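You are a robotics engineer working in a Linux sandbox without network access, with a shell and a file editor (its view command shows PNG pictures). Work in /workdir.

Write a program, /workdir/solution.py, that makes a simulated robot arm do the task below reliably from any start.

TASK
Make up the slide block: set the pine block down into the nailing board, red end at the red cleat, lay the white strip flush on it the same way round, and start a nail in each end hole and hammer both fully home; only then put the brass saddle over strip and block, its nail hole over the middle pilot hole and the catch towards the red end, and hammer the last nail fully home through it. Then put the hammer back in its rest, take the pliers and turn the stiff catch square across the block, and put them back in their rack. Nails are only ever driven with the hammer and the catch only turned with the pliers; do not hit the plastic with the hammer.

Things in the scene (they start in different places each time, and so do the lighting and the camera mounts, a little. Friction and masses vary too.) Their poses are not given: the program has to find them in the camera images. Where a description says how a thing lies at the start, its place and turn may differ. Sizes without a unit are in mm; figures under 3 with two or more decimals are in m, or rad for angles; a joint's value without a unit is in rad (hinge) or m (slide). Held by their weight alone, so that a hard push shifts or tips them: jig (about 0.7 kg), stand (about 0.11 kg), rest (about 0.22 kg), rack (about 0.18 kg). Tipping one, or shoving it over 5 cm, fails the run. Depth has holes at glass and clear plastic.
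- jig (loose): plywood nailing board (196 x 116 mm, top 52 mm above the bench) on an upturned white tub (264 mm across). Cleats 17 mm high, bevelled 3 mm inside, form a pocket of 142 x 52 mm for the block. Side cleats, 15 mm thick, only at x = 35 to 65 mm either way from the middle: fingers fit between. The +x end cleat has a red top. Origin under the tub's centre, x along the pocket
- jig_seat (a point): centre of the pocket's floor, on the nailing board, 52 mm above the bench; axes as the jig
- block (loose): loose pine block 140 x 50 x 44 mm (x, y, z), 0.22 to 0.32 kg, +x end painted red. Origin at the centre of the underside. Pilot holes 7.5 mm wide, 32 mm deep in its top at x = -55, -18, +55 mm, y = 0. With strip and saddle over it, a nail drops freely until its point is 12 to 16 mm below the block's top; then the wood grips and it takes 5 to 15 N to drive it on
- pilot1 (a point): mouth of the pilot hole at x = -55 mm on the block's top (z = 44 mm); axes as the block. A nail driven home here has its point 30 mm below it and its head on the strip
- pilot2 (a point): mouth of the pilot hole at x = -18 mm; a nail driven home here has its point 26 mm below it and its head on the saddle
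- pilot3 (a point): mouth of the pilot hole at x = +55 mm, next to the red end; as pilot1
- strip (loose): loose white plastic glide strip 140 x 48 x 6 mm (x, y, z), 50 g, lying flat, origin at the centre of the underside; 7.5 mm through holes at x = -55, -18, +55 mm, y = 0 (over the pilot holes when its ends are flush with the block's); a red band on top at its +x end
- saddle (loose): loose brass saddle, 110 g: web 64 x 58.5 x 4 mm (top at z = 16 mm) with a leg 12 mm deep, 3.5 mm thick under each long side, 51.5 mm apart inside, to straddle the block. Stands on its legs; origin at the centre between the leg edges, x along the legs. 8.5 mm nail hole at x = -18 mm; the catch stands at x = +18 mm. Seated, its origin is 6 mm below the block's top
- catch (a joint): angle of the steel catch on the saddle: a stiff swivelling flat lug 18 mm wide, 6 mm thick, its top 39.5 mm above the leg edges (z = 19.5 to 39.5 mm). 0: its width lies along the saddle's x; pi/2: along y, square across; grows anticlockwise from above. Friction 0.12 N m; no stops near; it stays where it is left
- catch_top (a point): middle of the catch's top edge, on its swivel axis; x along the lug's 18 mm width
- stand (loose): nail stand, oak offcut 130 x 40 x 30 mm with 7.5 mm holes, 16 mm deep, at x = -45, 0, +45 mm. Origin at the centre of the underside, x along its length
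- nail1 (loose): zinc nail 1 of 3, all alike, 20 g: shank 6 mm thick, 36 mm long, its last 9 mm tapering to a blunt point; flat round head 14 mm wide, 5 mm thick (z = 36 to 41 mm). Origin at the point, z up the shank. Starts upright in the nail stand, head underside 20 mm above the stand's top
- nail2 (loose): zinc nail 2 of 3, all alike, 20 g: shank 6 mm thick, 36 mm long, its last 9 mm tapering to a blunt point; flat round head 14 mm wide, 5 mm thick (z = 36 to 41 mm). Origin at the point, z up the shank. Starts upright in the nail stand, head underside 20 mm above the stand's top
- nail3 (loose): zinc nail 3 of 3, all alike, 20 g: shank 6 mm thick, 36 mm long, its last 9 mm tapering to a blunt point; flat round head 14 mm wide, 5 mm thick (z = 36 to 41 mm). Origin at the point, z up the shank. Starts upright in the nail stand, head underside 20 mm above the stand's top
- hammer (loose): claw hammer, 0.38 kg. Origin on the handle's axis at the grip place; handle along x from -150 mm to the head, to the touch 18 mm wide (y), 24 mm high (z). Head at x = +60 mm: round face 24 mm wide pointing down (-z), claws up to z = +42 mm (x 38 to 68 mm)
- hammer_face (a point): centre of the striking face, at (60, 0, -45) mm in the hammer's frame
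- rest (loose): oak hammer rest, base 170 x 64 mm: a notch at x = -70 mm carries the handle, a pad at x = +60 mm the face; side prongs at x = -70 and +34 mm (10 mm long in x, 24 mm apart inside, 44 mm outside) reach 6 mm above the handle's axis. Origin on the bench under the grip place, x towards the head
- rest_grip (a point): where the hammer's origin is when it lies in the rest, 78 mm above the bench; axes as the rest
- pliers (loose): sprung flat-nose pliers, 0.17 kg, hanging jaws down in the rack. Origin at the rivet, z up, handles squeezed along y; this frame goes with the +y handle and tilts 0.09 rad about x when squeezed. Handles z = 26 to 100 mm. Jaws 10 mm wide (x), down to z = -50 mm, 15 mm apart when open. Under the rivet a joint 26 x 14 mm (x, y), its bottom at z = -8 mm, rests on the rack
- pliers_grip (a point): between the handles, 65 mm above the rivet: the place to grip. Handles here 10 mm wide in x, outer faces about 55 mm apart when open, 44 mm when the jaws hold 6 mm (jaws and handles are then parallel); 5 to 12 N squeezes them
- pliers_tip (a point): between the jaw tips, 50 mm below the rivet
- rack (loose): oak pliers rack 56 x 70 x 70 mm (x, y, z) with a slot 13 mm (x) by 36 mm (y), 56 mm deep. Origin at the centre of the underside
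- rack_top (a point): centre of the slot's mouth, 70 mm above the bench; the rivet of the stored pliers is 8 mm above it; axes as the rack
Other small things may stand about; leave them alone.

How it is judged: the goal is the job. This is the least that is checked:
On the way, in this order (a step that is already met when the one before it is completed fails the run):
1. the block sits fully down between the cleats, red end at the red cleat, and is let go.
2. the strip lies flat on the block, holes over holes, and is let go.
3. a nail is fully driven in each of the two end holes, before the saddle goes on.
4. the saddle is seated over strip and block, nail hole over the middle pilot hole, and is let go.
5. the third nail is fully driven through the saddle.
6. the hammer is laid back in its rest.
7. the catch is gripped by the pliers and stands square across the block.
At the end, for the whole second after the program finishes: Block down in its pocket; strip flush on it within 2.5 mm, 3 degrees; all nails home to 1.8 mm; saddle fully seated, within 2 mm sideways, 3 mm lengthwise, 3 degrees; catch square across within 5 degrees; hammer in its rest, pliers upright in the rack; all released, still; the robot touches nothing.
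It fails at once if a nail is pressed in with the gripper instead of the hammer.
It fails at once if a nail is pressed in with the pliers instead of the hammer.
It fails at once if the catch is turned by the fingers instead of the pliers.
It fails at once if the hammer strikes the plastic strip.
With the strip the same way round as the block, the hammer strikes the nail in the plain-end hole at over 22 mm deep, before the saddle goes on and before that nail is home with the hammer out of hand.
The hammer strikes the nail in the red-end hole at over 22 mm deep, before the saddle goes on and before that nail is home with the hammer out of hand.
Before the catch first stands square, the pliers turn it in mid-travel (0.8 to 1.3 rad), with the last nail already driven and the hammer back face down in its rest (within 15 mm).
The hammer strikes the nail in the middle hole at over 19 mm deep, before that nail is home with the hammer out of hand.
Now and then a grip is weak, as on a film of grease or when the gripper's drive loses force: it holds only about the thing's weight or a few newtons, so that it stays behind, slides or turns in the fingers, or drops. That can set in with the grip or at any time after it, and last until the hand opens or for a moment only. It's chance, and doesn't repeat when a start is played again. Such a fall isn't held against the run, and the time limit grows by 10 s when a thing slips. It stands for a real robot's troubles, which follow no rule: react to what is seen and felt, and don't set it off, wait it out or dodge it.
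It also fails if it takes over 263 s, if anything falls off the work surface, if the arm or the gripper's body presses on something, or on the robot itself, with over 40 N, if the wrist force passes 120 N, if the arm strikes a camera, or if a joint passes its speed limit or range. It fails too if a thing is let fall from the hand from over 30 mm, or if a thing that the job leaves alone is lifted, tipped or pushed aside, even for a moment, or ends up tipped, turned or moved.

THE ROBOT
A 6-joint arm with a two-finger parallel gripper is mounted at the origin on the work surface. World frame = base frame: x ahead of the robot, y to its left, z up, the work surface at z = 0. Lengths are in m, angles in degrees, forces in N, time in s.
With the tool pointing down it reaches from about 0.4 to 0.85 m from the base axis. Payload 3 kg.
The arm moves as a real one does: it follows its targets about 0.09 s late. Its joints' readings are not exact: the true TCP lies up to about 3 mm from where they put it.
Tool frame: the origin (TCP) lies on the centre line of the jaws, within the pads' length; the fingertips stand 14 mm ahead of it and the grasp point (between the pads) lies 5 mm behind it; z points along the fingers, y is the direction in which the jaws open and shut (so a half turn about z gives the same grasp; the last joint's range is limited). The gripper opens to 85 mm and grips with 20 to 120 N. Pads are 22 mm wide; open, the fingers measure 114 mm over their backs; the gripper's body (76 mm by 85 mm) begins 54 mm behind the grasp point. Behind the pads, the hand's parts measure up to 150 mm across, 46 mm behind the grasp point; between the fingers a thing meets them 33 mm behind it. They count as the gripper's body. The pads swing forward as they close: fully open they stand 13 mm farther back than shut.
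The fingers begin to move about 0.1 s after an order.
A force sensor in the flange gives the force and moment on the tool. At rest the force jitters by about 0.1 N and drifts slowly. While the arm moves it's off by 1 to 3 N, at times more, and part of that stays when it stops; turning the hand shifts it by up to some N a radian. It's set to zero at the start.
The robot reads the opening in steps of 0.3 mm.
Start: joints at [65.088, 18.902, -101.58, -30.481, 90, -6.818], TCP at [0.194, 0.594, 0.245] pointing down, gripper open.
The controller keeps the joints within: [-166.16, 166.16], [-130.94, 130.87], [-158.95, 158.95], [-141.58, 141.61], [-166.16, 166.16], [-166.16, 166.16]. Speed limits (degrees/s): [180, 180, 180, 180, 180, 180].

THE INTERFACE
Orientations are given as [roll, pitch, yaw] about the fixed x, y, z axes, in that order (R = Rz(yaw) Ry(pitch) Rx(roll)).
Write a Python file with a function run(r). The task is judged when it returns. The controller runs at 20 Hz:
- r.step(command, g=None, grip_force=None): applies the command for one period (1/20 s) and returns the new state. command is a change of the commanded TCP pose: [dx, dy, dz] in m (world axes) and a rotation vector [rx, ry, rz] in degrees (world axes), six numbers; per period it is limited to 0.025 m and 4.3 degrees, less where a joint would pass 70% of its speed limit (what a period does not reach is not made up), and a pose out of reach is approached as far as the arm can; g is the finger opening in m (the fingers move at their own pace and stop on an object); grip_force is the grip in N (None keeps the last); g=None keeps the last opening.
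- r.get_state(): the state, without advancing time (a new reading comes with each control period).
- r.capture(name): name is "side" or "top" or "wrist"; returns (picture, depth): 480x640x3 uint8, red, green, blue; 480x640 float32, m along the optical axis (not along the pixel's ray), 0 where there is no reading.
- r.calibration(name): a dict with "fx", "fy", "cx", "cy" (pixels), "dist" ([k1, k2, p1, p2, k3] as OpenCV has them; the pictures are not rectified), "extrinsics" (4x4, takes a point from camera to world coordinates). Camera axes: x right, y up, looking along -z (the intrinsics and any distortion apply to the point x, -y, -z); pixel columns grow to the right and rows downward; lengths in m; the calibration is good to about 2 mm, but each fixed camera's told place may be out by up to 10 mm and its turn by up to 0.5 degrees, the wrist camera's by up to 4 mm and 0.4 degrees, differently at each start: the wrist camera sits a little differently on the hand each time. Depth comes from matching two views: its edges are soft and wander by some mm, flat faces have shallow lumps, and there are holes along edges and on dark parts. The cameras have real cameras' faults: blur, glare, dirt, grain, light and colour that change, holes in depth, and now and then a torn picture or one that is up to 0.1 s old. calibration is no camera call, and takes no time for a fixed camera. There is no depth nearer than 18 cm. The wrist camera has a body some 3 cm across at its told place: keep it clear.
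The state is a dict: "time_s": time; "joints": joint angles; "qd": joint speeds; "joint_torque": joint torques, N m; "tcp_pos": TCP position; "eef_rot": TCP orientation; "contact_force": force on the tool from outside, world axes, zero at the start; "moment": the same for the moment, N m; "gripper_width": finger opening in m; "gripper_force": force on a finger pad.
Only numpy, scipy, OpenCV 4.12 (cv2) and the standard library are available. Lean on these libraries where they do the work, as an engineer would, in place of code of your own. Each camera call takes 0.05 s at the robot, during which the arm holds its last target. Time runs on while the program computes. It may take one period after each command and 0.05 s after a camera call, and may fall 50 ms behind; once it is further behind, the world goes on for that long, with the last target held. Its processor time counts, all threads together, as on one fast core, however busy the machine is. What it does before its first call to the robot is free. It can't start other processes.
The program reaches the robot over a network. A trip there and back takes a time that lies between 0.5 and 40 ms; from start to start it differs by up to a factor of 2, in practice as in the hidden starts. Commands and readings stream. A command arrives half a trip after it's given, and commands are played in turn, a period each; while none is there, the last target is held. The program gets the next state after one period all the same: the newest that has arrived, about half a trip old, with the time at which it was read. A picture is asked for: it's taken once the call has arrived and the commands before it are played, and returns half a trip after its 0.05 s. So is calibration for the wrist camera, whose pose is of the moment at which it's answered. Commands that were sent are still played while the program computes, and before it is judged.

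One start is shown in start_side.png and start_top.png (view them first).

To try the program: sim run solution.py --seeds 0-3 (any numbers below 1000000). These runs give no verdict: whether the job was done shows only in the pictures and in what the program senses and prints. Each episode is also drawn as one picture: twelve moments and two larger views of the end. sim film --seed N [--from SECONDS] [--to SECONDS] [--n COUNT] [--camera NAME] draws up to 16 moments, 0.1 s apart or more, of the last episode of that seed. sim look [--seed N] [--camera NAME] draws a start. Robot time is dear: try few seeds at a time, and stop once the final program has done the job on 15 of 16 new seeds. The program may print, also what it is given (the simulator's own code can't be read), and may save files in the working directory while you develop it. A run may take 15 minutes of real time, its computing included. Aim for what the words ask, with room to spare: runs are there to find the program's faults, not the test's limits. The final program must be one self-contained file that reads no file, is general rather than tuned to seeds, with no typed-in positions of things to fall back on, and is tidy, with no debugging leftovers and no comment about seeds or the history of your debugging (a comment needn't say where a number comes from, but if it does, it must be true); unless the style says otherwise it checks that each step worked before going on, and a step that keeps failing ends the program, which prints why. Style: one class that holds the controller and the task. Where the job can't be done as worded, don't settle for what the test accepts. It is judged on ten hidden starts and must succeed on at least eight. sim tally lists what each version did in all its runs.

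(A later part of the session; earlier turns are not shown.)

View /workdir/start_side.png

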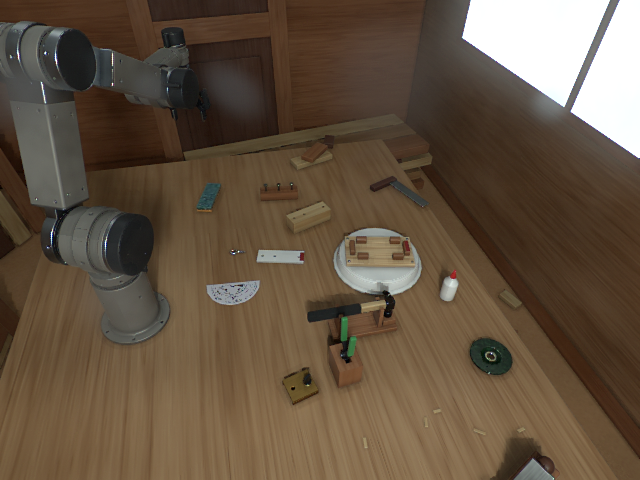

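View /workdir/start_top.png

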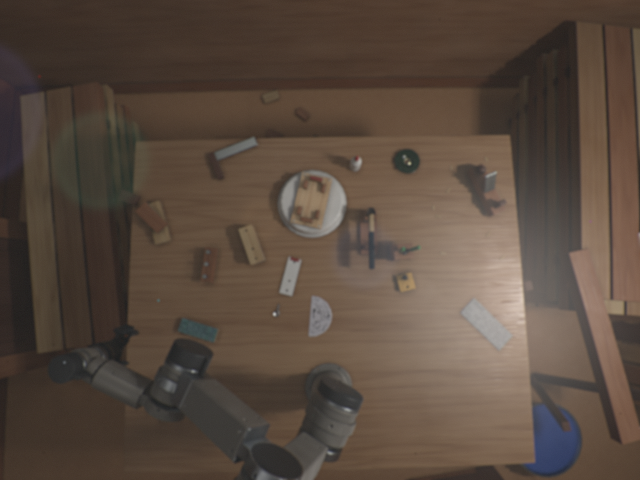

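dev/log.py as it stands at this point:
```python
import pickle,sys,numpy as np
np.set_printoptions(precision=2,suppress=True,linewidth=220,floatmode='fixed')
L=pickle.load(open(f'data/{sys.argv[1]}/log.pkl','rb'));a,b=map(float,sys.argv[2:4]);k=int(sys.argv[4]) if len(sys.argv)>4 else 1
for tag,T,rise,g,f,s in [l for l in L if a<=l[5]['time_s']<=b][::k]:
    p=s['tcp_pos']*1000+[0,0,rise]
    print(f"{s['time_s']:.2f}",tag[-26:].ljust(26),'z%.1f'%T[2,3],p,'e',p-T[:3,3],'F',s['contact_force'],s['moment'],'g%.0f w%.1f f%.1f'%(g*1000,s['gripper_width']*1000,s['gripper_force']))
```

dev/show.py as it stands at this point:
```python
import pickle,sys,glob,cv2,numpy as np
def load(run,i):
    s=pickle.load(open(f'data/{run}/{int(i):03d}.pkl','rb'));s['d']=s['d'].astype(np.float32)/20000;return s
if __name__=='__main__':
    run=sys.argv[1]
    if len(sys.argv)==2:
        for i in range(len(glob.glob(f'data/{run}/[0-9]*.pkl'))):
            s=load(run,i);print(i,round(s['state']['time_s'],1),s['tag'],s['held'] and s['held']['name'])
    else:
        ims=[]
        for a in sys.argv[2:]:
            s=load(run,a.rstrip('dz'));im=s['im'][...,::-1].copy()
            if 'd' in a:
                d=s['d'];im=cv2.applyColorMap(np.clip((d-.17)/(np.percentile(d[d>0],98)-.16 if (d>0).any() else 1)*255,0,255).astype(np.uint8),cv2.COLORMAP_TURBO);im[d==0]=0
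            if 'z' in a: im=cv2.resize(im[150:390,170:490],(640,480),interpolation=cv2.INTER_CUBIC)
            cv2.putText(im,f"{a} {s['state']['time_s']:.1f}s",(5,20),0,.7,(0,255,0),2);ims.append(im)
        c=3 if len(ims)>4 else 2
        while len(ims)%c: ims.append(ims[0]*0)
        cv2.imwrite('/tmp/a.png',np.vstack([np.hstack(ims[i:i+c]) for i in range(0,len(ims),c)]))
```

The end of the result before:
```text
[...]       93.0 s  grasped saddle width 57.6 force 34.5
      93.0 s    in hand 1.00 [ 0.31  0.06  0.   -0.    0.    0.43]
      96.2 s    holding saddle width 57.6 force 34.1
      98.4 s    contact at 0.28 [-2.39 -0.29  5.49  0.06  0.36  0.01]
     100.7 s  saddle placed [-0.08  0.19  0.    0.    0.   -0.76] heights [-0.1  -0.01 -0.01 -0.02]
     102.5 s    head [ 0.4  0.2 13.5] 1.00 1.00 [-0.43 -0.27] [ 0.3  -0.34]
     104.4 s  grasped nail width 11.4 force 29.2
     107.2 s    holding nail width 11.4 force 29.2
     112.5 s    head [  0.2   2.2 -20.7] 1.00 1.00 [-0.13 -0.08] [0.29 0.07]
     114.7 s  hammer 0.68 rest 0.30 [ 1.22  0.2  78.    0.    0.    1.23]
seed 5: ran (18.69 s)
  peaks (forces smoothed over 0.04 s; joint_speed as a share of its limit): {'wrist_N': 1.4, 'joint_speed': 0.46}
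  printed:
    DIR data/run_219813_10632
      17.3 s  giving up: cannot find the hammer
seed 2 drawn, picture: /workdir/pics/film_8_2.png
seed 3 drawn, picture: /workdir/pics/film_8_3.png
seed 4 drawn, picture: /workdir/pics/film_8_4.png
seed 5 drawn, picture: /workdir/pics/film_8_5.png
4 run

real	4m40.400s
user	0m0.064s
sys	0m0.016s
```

```bash
cd /workdir; python3 dev/log.py s4 114.6 116 | cut -c1-175; python3 dev/log.py s2 67.6 70 2| cut -c1-175;python3 dev/log.py s2 91 98 3| cut -c1-175; python3 dev/log.py s2 48.6 50.2 2| cut -c1-175; python3 dev/show.py s4 | tail -3;python3 dev/show.py s2 | grep -i hammer; python3 dev/show.py s2 25 26 27 28 29 31 32 35 36; cp /tmp/a.png /tmp/b.png; python3 - <<'E'
import sys;sys.path.insert(0,'dev')
from show import *
o=[]
for r,i in (('s3',2),('s5',2),('s4',41)):
    s=load(r,i);d=s['d'];h=cv2.applyColorMap(np.clip((d-.17)/(np.percentile(d[d>0],98)-.16)*255,0,255).astype(np.uint8),cv2.COLORMAP_TURBO);h[d==0]=0
    o.append(np.vstack([s['im'][...,::-1],h]))
cv2.imwrite('/tmp/a.png',np.hstack(o))
E
```

View /tmp/b.png

View /tmp/a.png

```text
114.62 ok_at/travel/arrive/settle z200.0 [ 467.71 -105.54  200.26] e [ 0.30 -0.13  0.26] F [0.18 5.24 0.03] [ 0.17 -0.01 -0.04] g85 w84.9 f0.0
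114.67 ok_at/travel/arrive/settle z200.0 [ 467.57 -105.50  200.09] e [ 0.17 -0.09  0.09] F [ 0.28  5.14 -0.07] [ 0.16 -0.02 -0.04] g85 w84.9 f0.0
114.72 ok_at/travel/arrive/settle z200.0 [ 467.53 -105.50  200.07] e [ 0.13 -0.08  0.07] F [ 0.42  5.38 -0.18] [ 0.15 -0.01 -0.06] g85 w84.9 f0.0
114.86 take_hammer/grasp/move     z198.8 [ 467.41 -105.45  199.87] e [-1.31 -0.11  1.06] F [ 0.49  5.27 -0.01] [ 0.17 -0.02 -0.05] g30 w84.9 f0.0
114.91 take_hammer/grasp/move     z195.8 [ 467.57 -105.50  199.90] e [-4.73 -0.37  4.13] F [0.95 5.23 0.59] [ 0.16 -0.04 -0.04] g30 w84.9 f0.0
114.96 take_hammer/grasp/move     z191.3 [ 468.21 -105.06  198.72] e [-9.36 -0.22  7.43] F [-0.18  5.81  0.75] [ 0.16  0.02 -0.05] g30 w84.4 f0.0
115.01 take_hammer/grasp/move     z185.9 [ 469.33 -104.16  194.91] e [-14.64   0.32   9.05] F [-0.59  5.38  1.33] [ 0.15  0.03 -0.05] g30 w78.4 f0.0
115.06 take_hammer/grasp/move     z179.9 [ 472.22 -103.77  189.82] e [-18.72   0.30   9.89] F [0.07 5.53 0.82] [ 0.17  0.05 -0.03] g30 w71.5 f0.0
115.11 take_hammer/grasp/move     z174.0 [ 477.47 -103.97  184.84] e [-20.44  -0.29  10.83] F [-0.28  4.50  0.48] [ 0.13  0.01 -0.05] g30 w64.7 f0.0
115.16 take_hammer/grasp/move     z168.6 [ 483.79 -104.18  179.37] e [-20.51  -0.87  10.80] F [0.27 5.21 0.48] [ 0.15  0.03 -0.07] g30 w57.3 f0.0
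115.21 take_hammer/grasp/move     z164.1 [ 490.42 -104.30  173.62] e [-19.16  -1.28   9.53] F [ 0.33  4.16 -0.03] [ 0.12 -0.01 -0.05] g30 w49.9 f0.0
115.26 take_hammer/grasp/move     z161.1 [ 496.75 -104.32  168.03] e [-16.41  -1.51   6.97] F [0.01 4.80 0.46] [ 0.15 -0.02 -0.06] g30 w42.2 f0.0
115.31 take_hammer/grasp/move     z159.9 [ 502.25 -104.29  163.10] e [-12.22  -1.56   3.16] F [1.96 4.77 0.47] [ 0.16 -0.08 -0.03] g30 w34.2 f0.0
115.36 e_hammer/grasp/arrive/move z158.0 [ 506.35 -104.31  159.34] e [-8.12 -1.57  1.34] F [0.68 5.17 0.49] [ 0.16 -0.04 -0.05] g30 w30.2 f0.0
115.41 e_hammer/grasp/arrive/move z152.7 [ 508.73 -104.21  157.03] e [-5.74 -1.47  4.32] F [1.27 4.99 0.30] [ 0.12 -0.09 -0.04] g30 w29.9 f0.0
115.46 e_hammer/grasp/arrive/move z144.8 [ 509.47 -103.67  154.56] e [-5.01 -0.94  9.76] F [-0.83  4.99 -0.04] [ 0.14  0.03 -0.04] g30 w29.9 f0.0
115.51 e_hammer/grasp/arrive/move z135.0 [ 511.40 -103.79  152.10] e [-3.07 -1.06 17.09] F [0.40 5.00 1.28] [ 0.16 -0.00 -0.05] g30 w29.9 f0.0
115.56 e_hammer/grasp/arrive/move z124.1 [ 512.93 -104.12  147.07] e [-1.54 -1.38 22.96] F [0.46 4.18 1.59] [ 0.13 -0.02 -0.04] g30 w29.9 f0.0
115.61 e_hammer/grasp/arrive/move z112.8 [ 513.64 -104.31  139.12] e [-0.84 -1.57 26.29] F [0.14 4.11 1.16] [ 0.15 -0.01 -0.03] g30 w29.9 f0.0
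115.66 e_hammer/grasp/arrive/move z101.9 [ 514.04 -104.50  129.39] e [-0.43 -1.77 27.46] F [0.81 4.26 0.44] [ 0.16 -0.02 -0.04] g30 w29.9 f0.0
115.71 e_hammer/grasp/arrive/move z92.1 [ 514.39 -104.57  118.79] e [-0.08 -1.84 26.65] F [0.58 4.52 0.30] [ 0.12 -0.01 -0.04] g30 w29.9 f0.0
115.76 e_hammer/grasp/arrive/move z84.2 [ 514.65 -104.69  108.12] e [ 0.18 -1.95 23.89] F [ 1.34  5.71 -0.15] [ 0.15 -0.02 -0.05] g30 w29.9 f0.0
115.81 e_hammer/grasp/arrive/move z78.9 [ 514.84 -104.74   98.13] e [ 0.36 -2.00 19.20] F [ 0.47  5.27 -0.15] [ 0.17 -0.01 -0.05] g30 w29.9 f0.0
67.61 hammer/grasp/arrive/settle z77.0 [ 547.67 -225.14   77.24] e [ 0.14 -0.17  0.24] F [-2.33 -1.75  0.15] [ 0.02 -0.02 -0.04] g30 w29.9 f0.0
67.71 take_hammer/grasp/lower    z74.5 [ 547.67 -225.08   77.18] e [ 0.14 -0.11  2.68] F [-1.84 -1.85  0.70] [ 0.01 -0.02 -0.03] g30 w29.9 f0.0
67.81 take_hammer/grasp/lower    z73.0 [ 547.76 -225.14   75.38] e [ 0.23 -0.17  2.38] F [-2.30 -1.35  0.20] [ 0.02 -0.01 -0.04] g30 w29.9 f0.0
67.91 take_hammer/grasp          z73.0 [ 547.93 -224.96   73.55] e [0.40 0.01 0.55] F [-2.25 -1.20 -0.09] [-0.00 -0.01 -0.03] g30 w29.9 f0.0
68.01 take_hammer/grasp          z73.0 [ 547.67 -224.80   73.01] e [0.14 0.17 0.01] F [-2.19 -1.43  0.02] [ 0.01 -0.00 -0.04] g30 w29.9 f0.0
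68.11 take_hammer/grasp/fingers  z73.0 [ 547.40 -224.66   72.80] e [-0.13  0.31 -0.20] F [-2.00 -1.05  0.39] [ 0.00 -0.03 -0.02] g0 w29.9 f0.0
68.21 take_hammer/grasp/fingers  z73.0 [ 547.41 -224.63   72.80] e [-0.12  0.34 -0.20] F [-2.01 -1.29  0.17] [ 0.00 -0.04 -0.03] g0 w29.4 f0.0
68.31 take_hammer/grasp/fingers  z73.0 [ 547.51 -224.76   73.01] e [-0.02  0.20  0.01] F [-12.59  -1.22  18.39] [ 0.14  1.88 -0.16] g0 w16.5 f100.7
68.41 take_hammer/grasp/fingers  z73.0 [ 547.58 -224.81   73.06] e [0.06 0.16 0.06] F [-7.84 -1.37  8.79] [-0.03  1.15 -0.03] g0 w16.2 f116.9
68.51 take_hammer/grasp          z73.0 [ 547.61 -224.79   73.09] e [0.09 0.17 0.09] F [-8.19 -1.30  8.78] [-0.02  1.13 -0.03] g0 w16.2 f116.9
68.71 take_hammer/lift/move      z77.9 [ 547.60 -224.86   73.02] e [ 0.07  0.11 -4.85] F [-8.18 -1.56  8.58] [-0.02  1.14 -0.03] g0 w16.2 f116.9
68.81 take_hammer/lift/move      z88.1 [ 547.09 -224.47   75.74] e [ -0.44   0.49 -12.33] F [-1.57 -1.11 -4.96] [-0.02  0.11 -0.03] g0 w16.2 f117.1
68.91 take_hammer/lift/move      z96.5 [ 546.84 -224.35   84.36] e [ -0.69   0.62 -12.17] F [-1.90 -0.90 -4.02] [ 0.02  0.10 -0.03] g0 w16.2 f117.1
69.01 drive/travel/lift/move     z99.9 [ 547.68 -224.82   94.56] e [ 0.15  0.14 -5.32] F [-1.99 -1.45 -3.24] [ 0.03  0.09 -0.04] g0 w16.2 f117.1
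69.11 drive/travel/lift/move     z113.3 [ 547.79 -224.86   99.78] e [  0.26   0.10 -13.49] F [-2.20 -1.11 -4.91] [ 0.01  0.09 -0.03] g0 w16.2 f117.1
69.21 drive/travel/lift/move     z134.3 [ 547.42 -224.67  109.84] e [ -0.11   0.29 -24.44] F [-2.01 -0.85 -5.05] [ 0.02  0.12 -0.02] g0 w16.2 f117.1
69.31 drive/travel/lift/move     z156.8 [ 547.35 -224.63  128.49] e [ -0.18   0.33 -28.30] F [-3.38 -1.15 -4.34] [ 0.03  0.09 -0.04] g0 w16.2 f117.1
69.41 drive/travel/lift/move     z174.7 [ 547.41 -224.68  150.54] e [ -0.12   0.29 -24.21] F [-2.69 -0.52 -5.28] [ 0.01  0.09 -0.04] g0 w16.2 f117.1
69.51 drive/travel/lift/move     z182.1 [ 547.46 -224.68  169.74] e [ -0.06   0.28 -12.34] F [-3.02 -0.80 -3.48] [ 0.01  0.09 -0.03] g0 w16.2 f117.1
69.61 drive/travel/move          z182.1 [ 547.24 -224.56  180.07] e [ 4.02 -5.97 -2.02] F [-3.10 -1.04 -3.06] [ 0.01  0.12 -0.04] g0 w16.2 f117.1
69.71 drive/travel/move          z182.1 [ 544.31 -220.26  182.07] e [ 12.78 -18.99  -0.02] F [-1.19 -3.67 -2.89] [-0.16 -0.02 -0.06] g0 w16.2 f117.1
69.81 drive/travel/move          z182.1 [ 534.01 -205.41  181.28] e [ 19.73 -29.66  -0.80] F [-1.17 -2.45 -3.29] [-0.13  0.01 -0.04] g0 w16.2 f117.1
69.91 drive/travel/move          z182.1 [ 518.74 -182.19  181.77] e [ 25.39 -37.41  -0.31] F [-1.86 -3.17 -5.02] [-0.09  0.02 -0.05] g0 w16.2 f117.1
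91.01 place_saddle/grasp         z11.7 [ 325.01 -379.56   12.67] e [-0.01  0.04  1.00] F [-2.02 -1.34 -0.02] [ 0.02 -0.01 -0.04] g70 w70.4 f0.0
91.16 place_saddle/grasp         z11.7 [ 324.98 -379.52   11.59] e [-0.04  0.08 -0.07] F [-1.98 -1.23 -0.06] [ 0.00 -0.01 -0.03] g70 w70.4 f0.0
91.31 place_saddle/grasp/fingers z11.7 [ 325.05 -379.59   11.68] e [0.03 0.01 0.01] F [-2.25 -1.25  0.13] [ 0.00 -0.02 -0.04] g0 w70.4 f0.0
91.46 place_saddle/grasp/fingers z11.7 [ 325.04 -379.62   11.68] e [ 0.02 -0.01  0.02] F [-2.54 -1.22  4.16] [0.09 0.13 0.01] g0 w57.6 f35.7
91.61 place_saddle/grasp         z11.7 [ 325.05 -379.64   11.72] e [ 0.03 -0.03  0.06] F [-2.76 -1.34  3.36] [-0.04  0.09 -0.02] g0 w57.6 f35.7
91.85 addle/put/travel/lift/move z26.9 [ 325.33 -380.06   13.43] e [  0.31  -0.46 -13.45] F [-1.45 -1.96 -1.17] [-0.12 -0.08 -0.03] g0 w57.6 f35.3
92.00 addle/put/travel/lift/move z62.4 [ 325.25 -379.96   31.99] e [  0.23  -0.36 -30.39] F [-2.90 -1.59 -1.82] [ 0.02 -0.03 -0.04] g0 w57.9 f29.9
92.15 addle/put/travel/lift/move z102.9 [ 325.99 -381.17   68.74] e [  0.97  -1.57 -34.21] F [-2.88 -0.59 -2.26] [ 0.06  0.00 -0.02] g0 w57.9 f29.4
92.30 addle/put/travel/lift/move z133.4 [ 325.92 -381.01  107.62] e [  0.90  -1.40 -25.76] F [-1.54 -1.05 -0.97] [ 0.01 -0.02 -0.04] g0 w57.9 f29.4
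92.45 ace_saddle/put/travel/move z140.5 [ 325.56 -380.43  133.82] e [-0.10 -2.15 -6.69] F [-2.26 -1.77 -0.60] [ 0.01 -0.02 -0.03] g0 w57.9 f29.4
92.60 ace_saddle/put/travel/move z140.5 [ 327.87 -377.25  140.73] e [ -6.67 -17.34   0.22] F [-2.58 -2.24 -0.22] [-0.08  0.02 -0.04] g0 w57.9 f29.5
92.75 ace_saddle/put/travel/move z140.5 [ 337.31 -354.13  139.26] e [-14.57 -30.09  -1.25] F [-1.42 -2.33 -1.43] [-0.06  0.01 -0.03] g0 w57.9 f29.5
92.90 ace_saddle/put/travel/move z140.5 [ 355.87 -316.27  139.20] e [-19.26 -40.33  -1.31] F [-2.61 -1.88 -1.33] [-0.04  0.00 -0.03] g0 w57.9 f29.5
93.05 ace_saddle/put/travel/move z140.5 [ 380.00 -267.18  139.34] e [-21.77 -46.34  -1.17] F [-2.17 -2.77 -0.68] [-0.02 -0.02 -0.02] g0 w57.9 f29.5
93.20 ace_saddle/put/travel/move z140.5 [ 407.20 -211.94  139.37] e [-22.05 -47.95  -1.14] F [-4.61 -1.29 -1.72] [ 0.02 -0.02 -0.03] g0 w57.9 f29.5
93.35 ace_saddle/put/travel/move z140.5 [ 433.92 -155.26  139.84] e [-21.13 -44.63  -0.67] F [-2.39 -0.86 -2.28] [ 0.03 -0.03 -0.04] g0 w57.9 f29.5
93.50 ace_saddle/put/travel/move z140.5 [ 458.69 -103.04  140.98] e [-17.92 -37.02   0.47] F [-3.79 -0.47 -2.14] [ 0.06 -0.04 -0.03] g0 w57.9 f29.5
93.65 ace_saddle/put/travel/move z140.5 [478.89 -60.27 141.61] e [-12.52 -24.86   1.10] F [-2.23 -1.96  0.86] [ 0.07 -0.06 -0.03] g0 w57.9 f29.5
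93.80 ace_saddle/put/travel/move z140.5 [491.95 -32.48 141.95] e [-4.96 -8.44  1.44] F [-1.64 -1.11 -1.08] [ 0.10 -0.07 -0.02] g0 w57.9 f29.5
93.95 dle/put/travel/arrive/move z128.6 [495.02 -23.61 138.89] e [-1.88  0.43 10.28] F [-3.86 -1.07 -2.60] [ 0.07  0.09 -0.04] g0 w57.9 f29.5
94.10 dle/put/travel/arrive/move z116.7 [497.59 -23.91 127.25] e [ 0.68  0.14 10.52] F [-3.06 -1.66 -1.44] [ 0.00 -0.01 -0.04] g0 w57.9 f29.5
94.25 e/put/travel/arrive/settle z116.7 [497.51 -23.91 118.10] e [0.60 0.13 1.37] F [-2.78 -1.15 -0.87] [ 0.01 -0.01 -0.06] g0 w57.9 f29.5
94.40 e/put/travel/arrive/settle z116.7 [497.21 -23.81 117.27] e [0.30 0.23 0.55] F [-2.52 -1.06 -0.53] [ 0.00 -0.01 -0.03] g0 w57.9 f29.5
94.55 e/put/travel/arrive/settle z116.7 [496.99 -23.80 116.96] e [0.08 0.24 0.24] F [-2.16 -1.01 -0.04] [-0.01 -0.01 -0.03] g0 w57.9 f29.5
94.79 place_saddle/put           z116.7 [496.88 -23.77 116.71] e [-0.03  0.27  0.04] F [-2.58 -1.26 -0.57] [-0.00 -0.01 -0.05] g0 w57.9 f29.5
94.94 place_saddle/put/lower     z114.9 [496.95 -23.78 116.34] e [0.04 0.27 1.47] F [-2.52 -1.26  0.01] [-0.01 -0.01 -0.02] g0 w57.9 f29.5
95.09 place_saddle/put/lower     z113.1 [496.85 -23.76 114.54] e [-0.05  0.28  1.47] F [-2.81 -0.88 -0.64] [-0.01 -0.02 -0.02] g0 w57.9 f29.5
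95.24 place_saddle/put/lower     z111.3 [496.77 -23.75 112.65] e [-0.14  0.29  1.38] F [-2.86 -0.92 -0.65] [-0.00 -0.01 -0.04] g0 w57.9 f29.5
95.39 place_saddle/put/lower     z109.7 [496.84 -23.74 110.91] e [-0.07  0.30  1.18] F [-2.65 -0.77 -0.37] [-0.00 -0.01 -0.04] g0 w57.9 f29.5
95.54 place_saddle/put/lower     z108.8 [496.88 -23.77 109.53] e [-0.02  0.27  0.71] F [-2.30 -0.44 -0.78] [ 0.00 -0.01 -0.04] g0 w57.9 f29.5
95.69 place_saddle/put/lower     z107.9 [496.88 -23.75 108.62] e [-0.03  0.29  0.70] F [-2.37 -0.91 -0.96] [ 0.01 -0.02 -0.04] g0 w57.9 f29.5
95.84 place_saddle/put/lower     z107.0 [496.93 -23.76 107.78] e [0.02 0.28 0.76] F [-2.93 -1.46 -1.00] [ 0.01 -0.03 -0.03] g0 w57.9 f29.5
95.99 place_saddle/put/lower     z106.1 [496.90 -23.76 106.86] e [-0.01  0.28  0.74] F [-2.71 -1.56 -0.70] [ 0.00 -0.02 -0.05] g0 w57.9 f29.5
96.14 place_saddle/put/lower     z105.1 [496.90 -23.78 105.99] e [-0.01  0.26  0.87] F [-2.51 -1.32 -0.93] [-0.00 -0.02 -0.03] g0 w57.9 f29.5
96.29 place_saddle/put/lower     z103.3 [496.92 -23.77 104.82] e [0.02 0.27 1.50] F [-2.12 -1.70 -0.89] [-0.01 -0.01 -0.03] g0 w57.9 f29.5
96.44 place_saddle/put/lower     z102.8 [496.90 -23.77 103.32] e [-0.01  0.27  0.50] F [-2.74 -1.43 -0.65] [-0.00 -0.01 -0.03] g0 w57.9 f29.5
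96.59 place_saddle/put/lower     z102.2 [496.91 -23.78 102.71] e [0.00 0.26 0.49] F [-2.76 -1.65 -0.66] [ 0.01 -0.03 -0.02] g0 w57.9 f29.5
96.74 place_saddle/put/lower     z101.6 [496.97 -23.79 102.18] e [0.06 0.25 0.56] F [-2.89 -1.70  0.03] [-0.02 -0.01 -0.03] g0 w57.9 f29.5
96.89 place_saddle/put/lower     z101.0 [497.13 -23.80 101.77] e [0.22 0.24 0.75] F [-3.10 -2.10  2.63] [-0.04  0.04 -0.04] g0 w57.9 f29.2
97.04 place_saddle/put/lower     z100.4 [497.11 -23.81 101.14] e [0.21 0.23 0.72] F [-2.92 -1.58  2.69] [-0.06 -0.06 -0.04] g0 w57.9 f30.0
97.19 place_saddle/put/lower     z99.8 [496.99 -23.78 100.41] e [0.09 0.26 0.59] F [-2.71 -1.42  2.65] [-0.04 -0.05 -0.04] g0 w57.9 f29.5
97.34 place_saddle/put/lower     z99.2 [496.96 -23.75  99.77] e [0.05 0.29 0.55] F [-2.68 -1.91  2.87] [ 0.01 -0.04 -0.02] g0 w57.9 f29.5
97.49 ace_saddle/release/fingers z99.2 [496.88 -23.75  99.22] e [-0.03  0.29  0.00] F [-3.08 -1.56 -0.33] [ 0.00 -0.04 -0.04] g70 w58.4 f9.0
97.64 ace_saddle/release/fingers z99.2 [496.72 -23.72  99.01] e [-0.19  0.32 -0.21] F [-2.85 -1.44  0.53] [-0.01 -0.02 -0.03] g70 w69.8 f0.0
97.79 e_saddle/release/lift/move z105.2 [496.74 -23.73  99.03] e [-0.16  0.31 -6.14] F [-2.84 -1.50  0.11] [-0.00 -0.01 -0.04] g70 w69.8 f0.0
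97.94 e_saddle/release/lift/move z123.3 [496.40 -23.64 107.85] e [ -0.50   0.40 -15.42] F [-2.71 -1.43 -1.40] [ 0.02 -0.02 -0.03] g70 w69.8 f0.0
48.64 start_nail/put/lower       z130.1 [550.25 -36.81 130.79] e [-0.04 -0.03  0.65] F [-2.75 -1.49  0.01] [ 0.01 -0.01 -0.03] g0 w11.4 f29.2
48.74 start_nail/put/lower       z129.6 [550.29 -36.82 130.23] e [-0.01 -0.03  0.59] F [-2.94 -1.23 -0.50] [ 0.00 -0.02 -0.04] g0 w11.4 f29.2
48.84 start_nail/put/lower       z129.1 [550.32 -36.81 129.78] e [ 0.02 -0.03  0.64] F [-2.80 -1.23 -0.01] [-0.01 -0.02 -0.04] g0 w11.4 f29.2
48.94 start_nail/put/lower       z128.6 [550.29 -36.82 129.26] e [-0.00 -0.04  0.62] F [-2.49 -1.02  0.10] [ 0.01 -0.03 -0.03] g0 w11.4 f29.2
49.04 start_nail/put/lower       z128.1 [550.29 -36.83 128.77] e [-0.01 -0.04  0.62] F [-2.66 -0.77 -0.09] [ 0.01 -0.01 -0.03] g0 w11.4 f29.2
49.14 start_nail/put/lower       z127.6 [550.29 -36.81 128.27] e [-0.00 -0.03  0.63] F [-2.66 -0.91 -0.23] [ 0.01 -0.02 -0.04] g0 w11.4 f29.2
49.24 start_nail/put/lower       z127.1 [550.28 -36.84 127.75] e [-0.02 -0.05  0.61] F [-2.80 -1.20 -0.24] [ 0.01 -0.02 -0.04] g0 w11.4 f29.2
49.34 start_nail/put/lower       z126.6 [550.32 -36.82 127.29] e [ 0.03 -0.03  0.65] F [-2.86 -0.74 -0.35] [-0.01 -0.03 -0.04] g0 w11.4 f29.2
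49.44 start_nail/put/lower       z126.1 [550.29 -36.82 126.78] e [-0.00 -0.03  0.63] F [-2.56 -1.34 -0.34] [-0.02 -0.01 -0.03] g0 w11.4 f29.2
49.54 start_nail/put/lower       z125.9 [550.32 -36.83 126.30] e [ 0.02 -0.04  0.41] F [-2.30 -1.76  0.28] [-0.07  0.01 -0.03] g0 w11.4 f29.2
49.64 start_nail                 z125.9 [550.29 -36.82 125.92] e [-0.01 -0.03  0.03] F [-2.46 -1.70  0.50] [-0.09  0.02 -0.02] g0 w11.4 f29.3
49.74 start_nail/release/fingers z125.9 [550.31 -36.83 125.92] e [ 0.01 -0.04  0.03] F [-2.90 -1.40  0.51] [-0.10 -0.00 -0.04] g35 w11.4 f29.3
49.84 start_nail/release/fingers z125.9 [550.30 -36.82 125.90] e [-0.00 -0.03  0.01] F [-2.69 -1.42  0.46] [-0.09 -0.00 -0.03] g35 w12.0 f18.6
49.94 start_nail/release/fingers z125.9 [550.28 -36.78 125.89] e [-0.02  0.00 -0.00] F [-2.83 -1.03  0.08] [ 0.01 -0.01 -0.03] g35 w25.9 f0.0
50.04 start_nail/release/fingers z125.9 [550.28 -36.79 125.89] e [-0.02 -0.01 -0.00] F [-2.53 -1.12  0.01] [-0.01 -0.02 -0.02] g35 w35.3 f0.0
50.14 art_nail/release/lift/move z127.6 [550.30 -36.81 125.91] e [ 0.01 -0.03 -1.64] F [-2.50 -1.17 -0.23] [ 0.01 -0.03 -0.04] g35 w35.3 f0.0
40 107.2 start_nail/put/check_grip/look nail
41 112.5 start_nail/look_at/look None
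42 114.7 take_hammer/look_at/look None
25 65.9 take_hammer/look_at/look None
26 68.5 take_hammer/grasp/look hammer
27 71.1 drive/check_grip/look hammer
28 74.8 drive/look hammer
29 76.2 drive/check_grip/look hammer
30 79.9 drive/look hammer
31 82.2 return_hammer/put/check_grip/look hammer
32 85.3 return_hammer/look_at/look None
42 114.5 take_hammer/look_at/look None
43 117.1 take_hammer/grasp/look hammer
44 119.7 drive/check_grip/look hammer
45 124.9 drive/look hammer
46 127.2 return_hammer/put/check_grip/look hammer
47 130.9 return_hammer/look_at/look None
```

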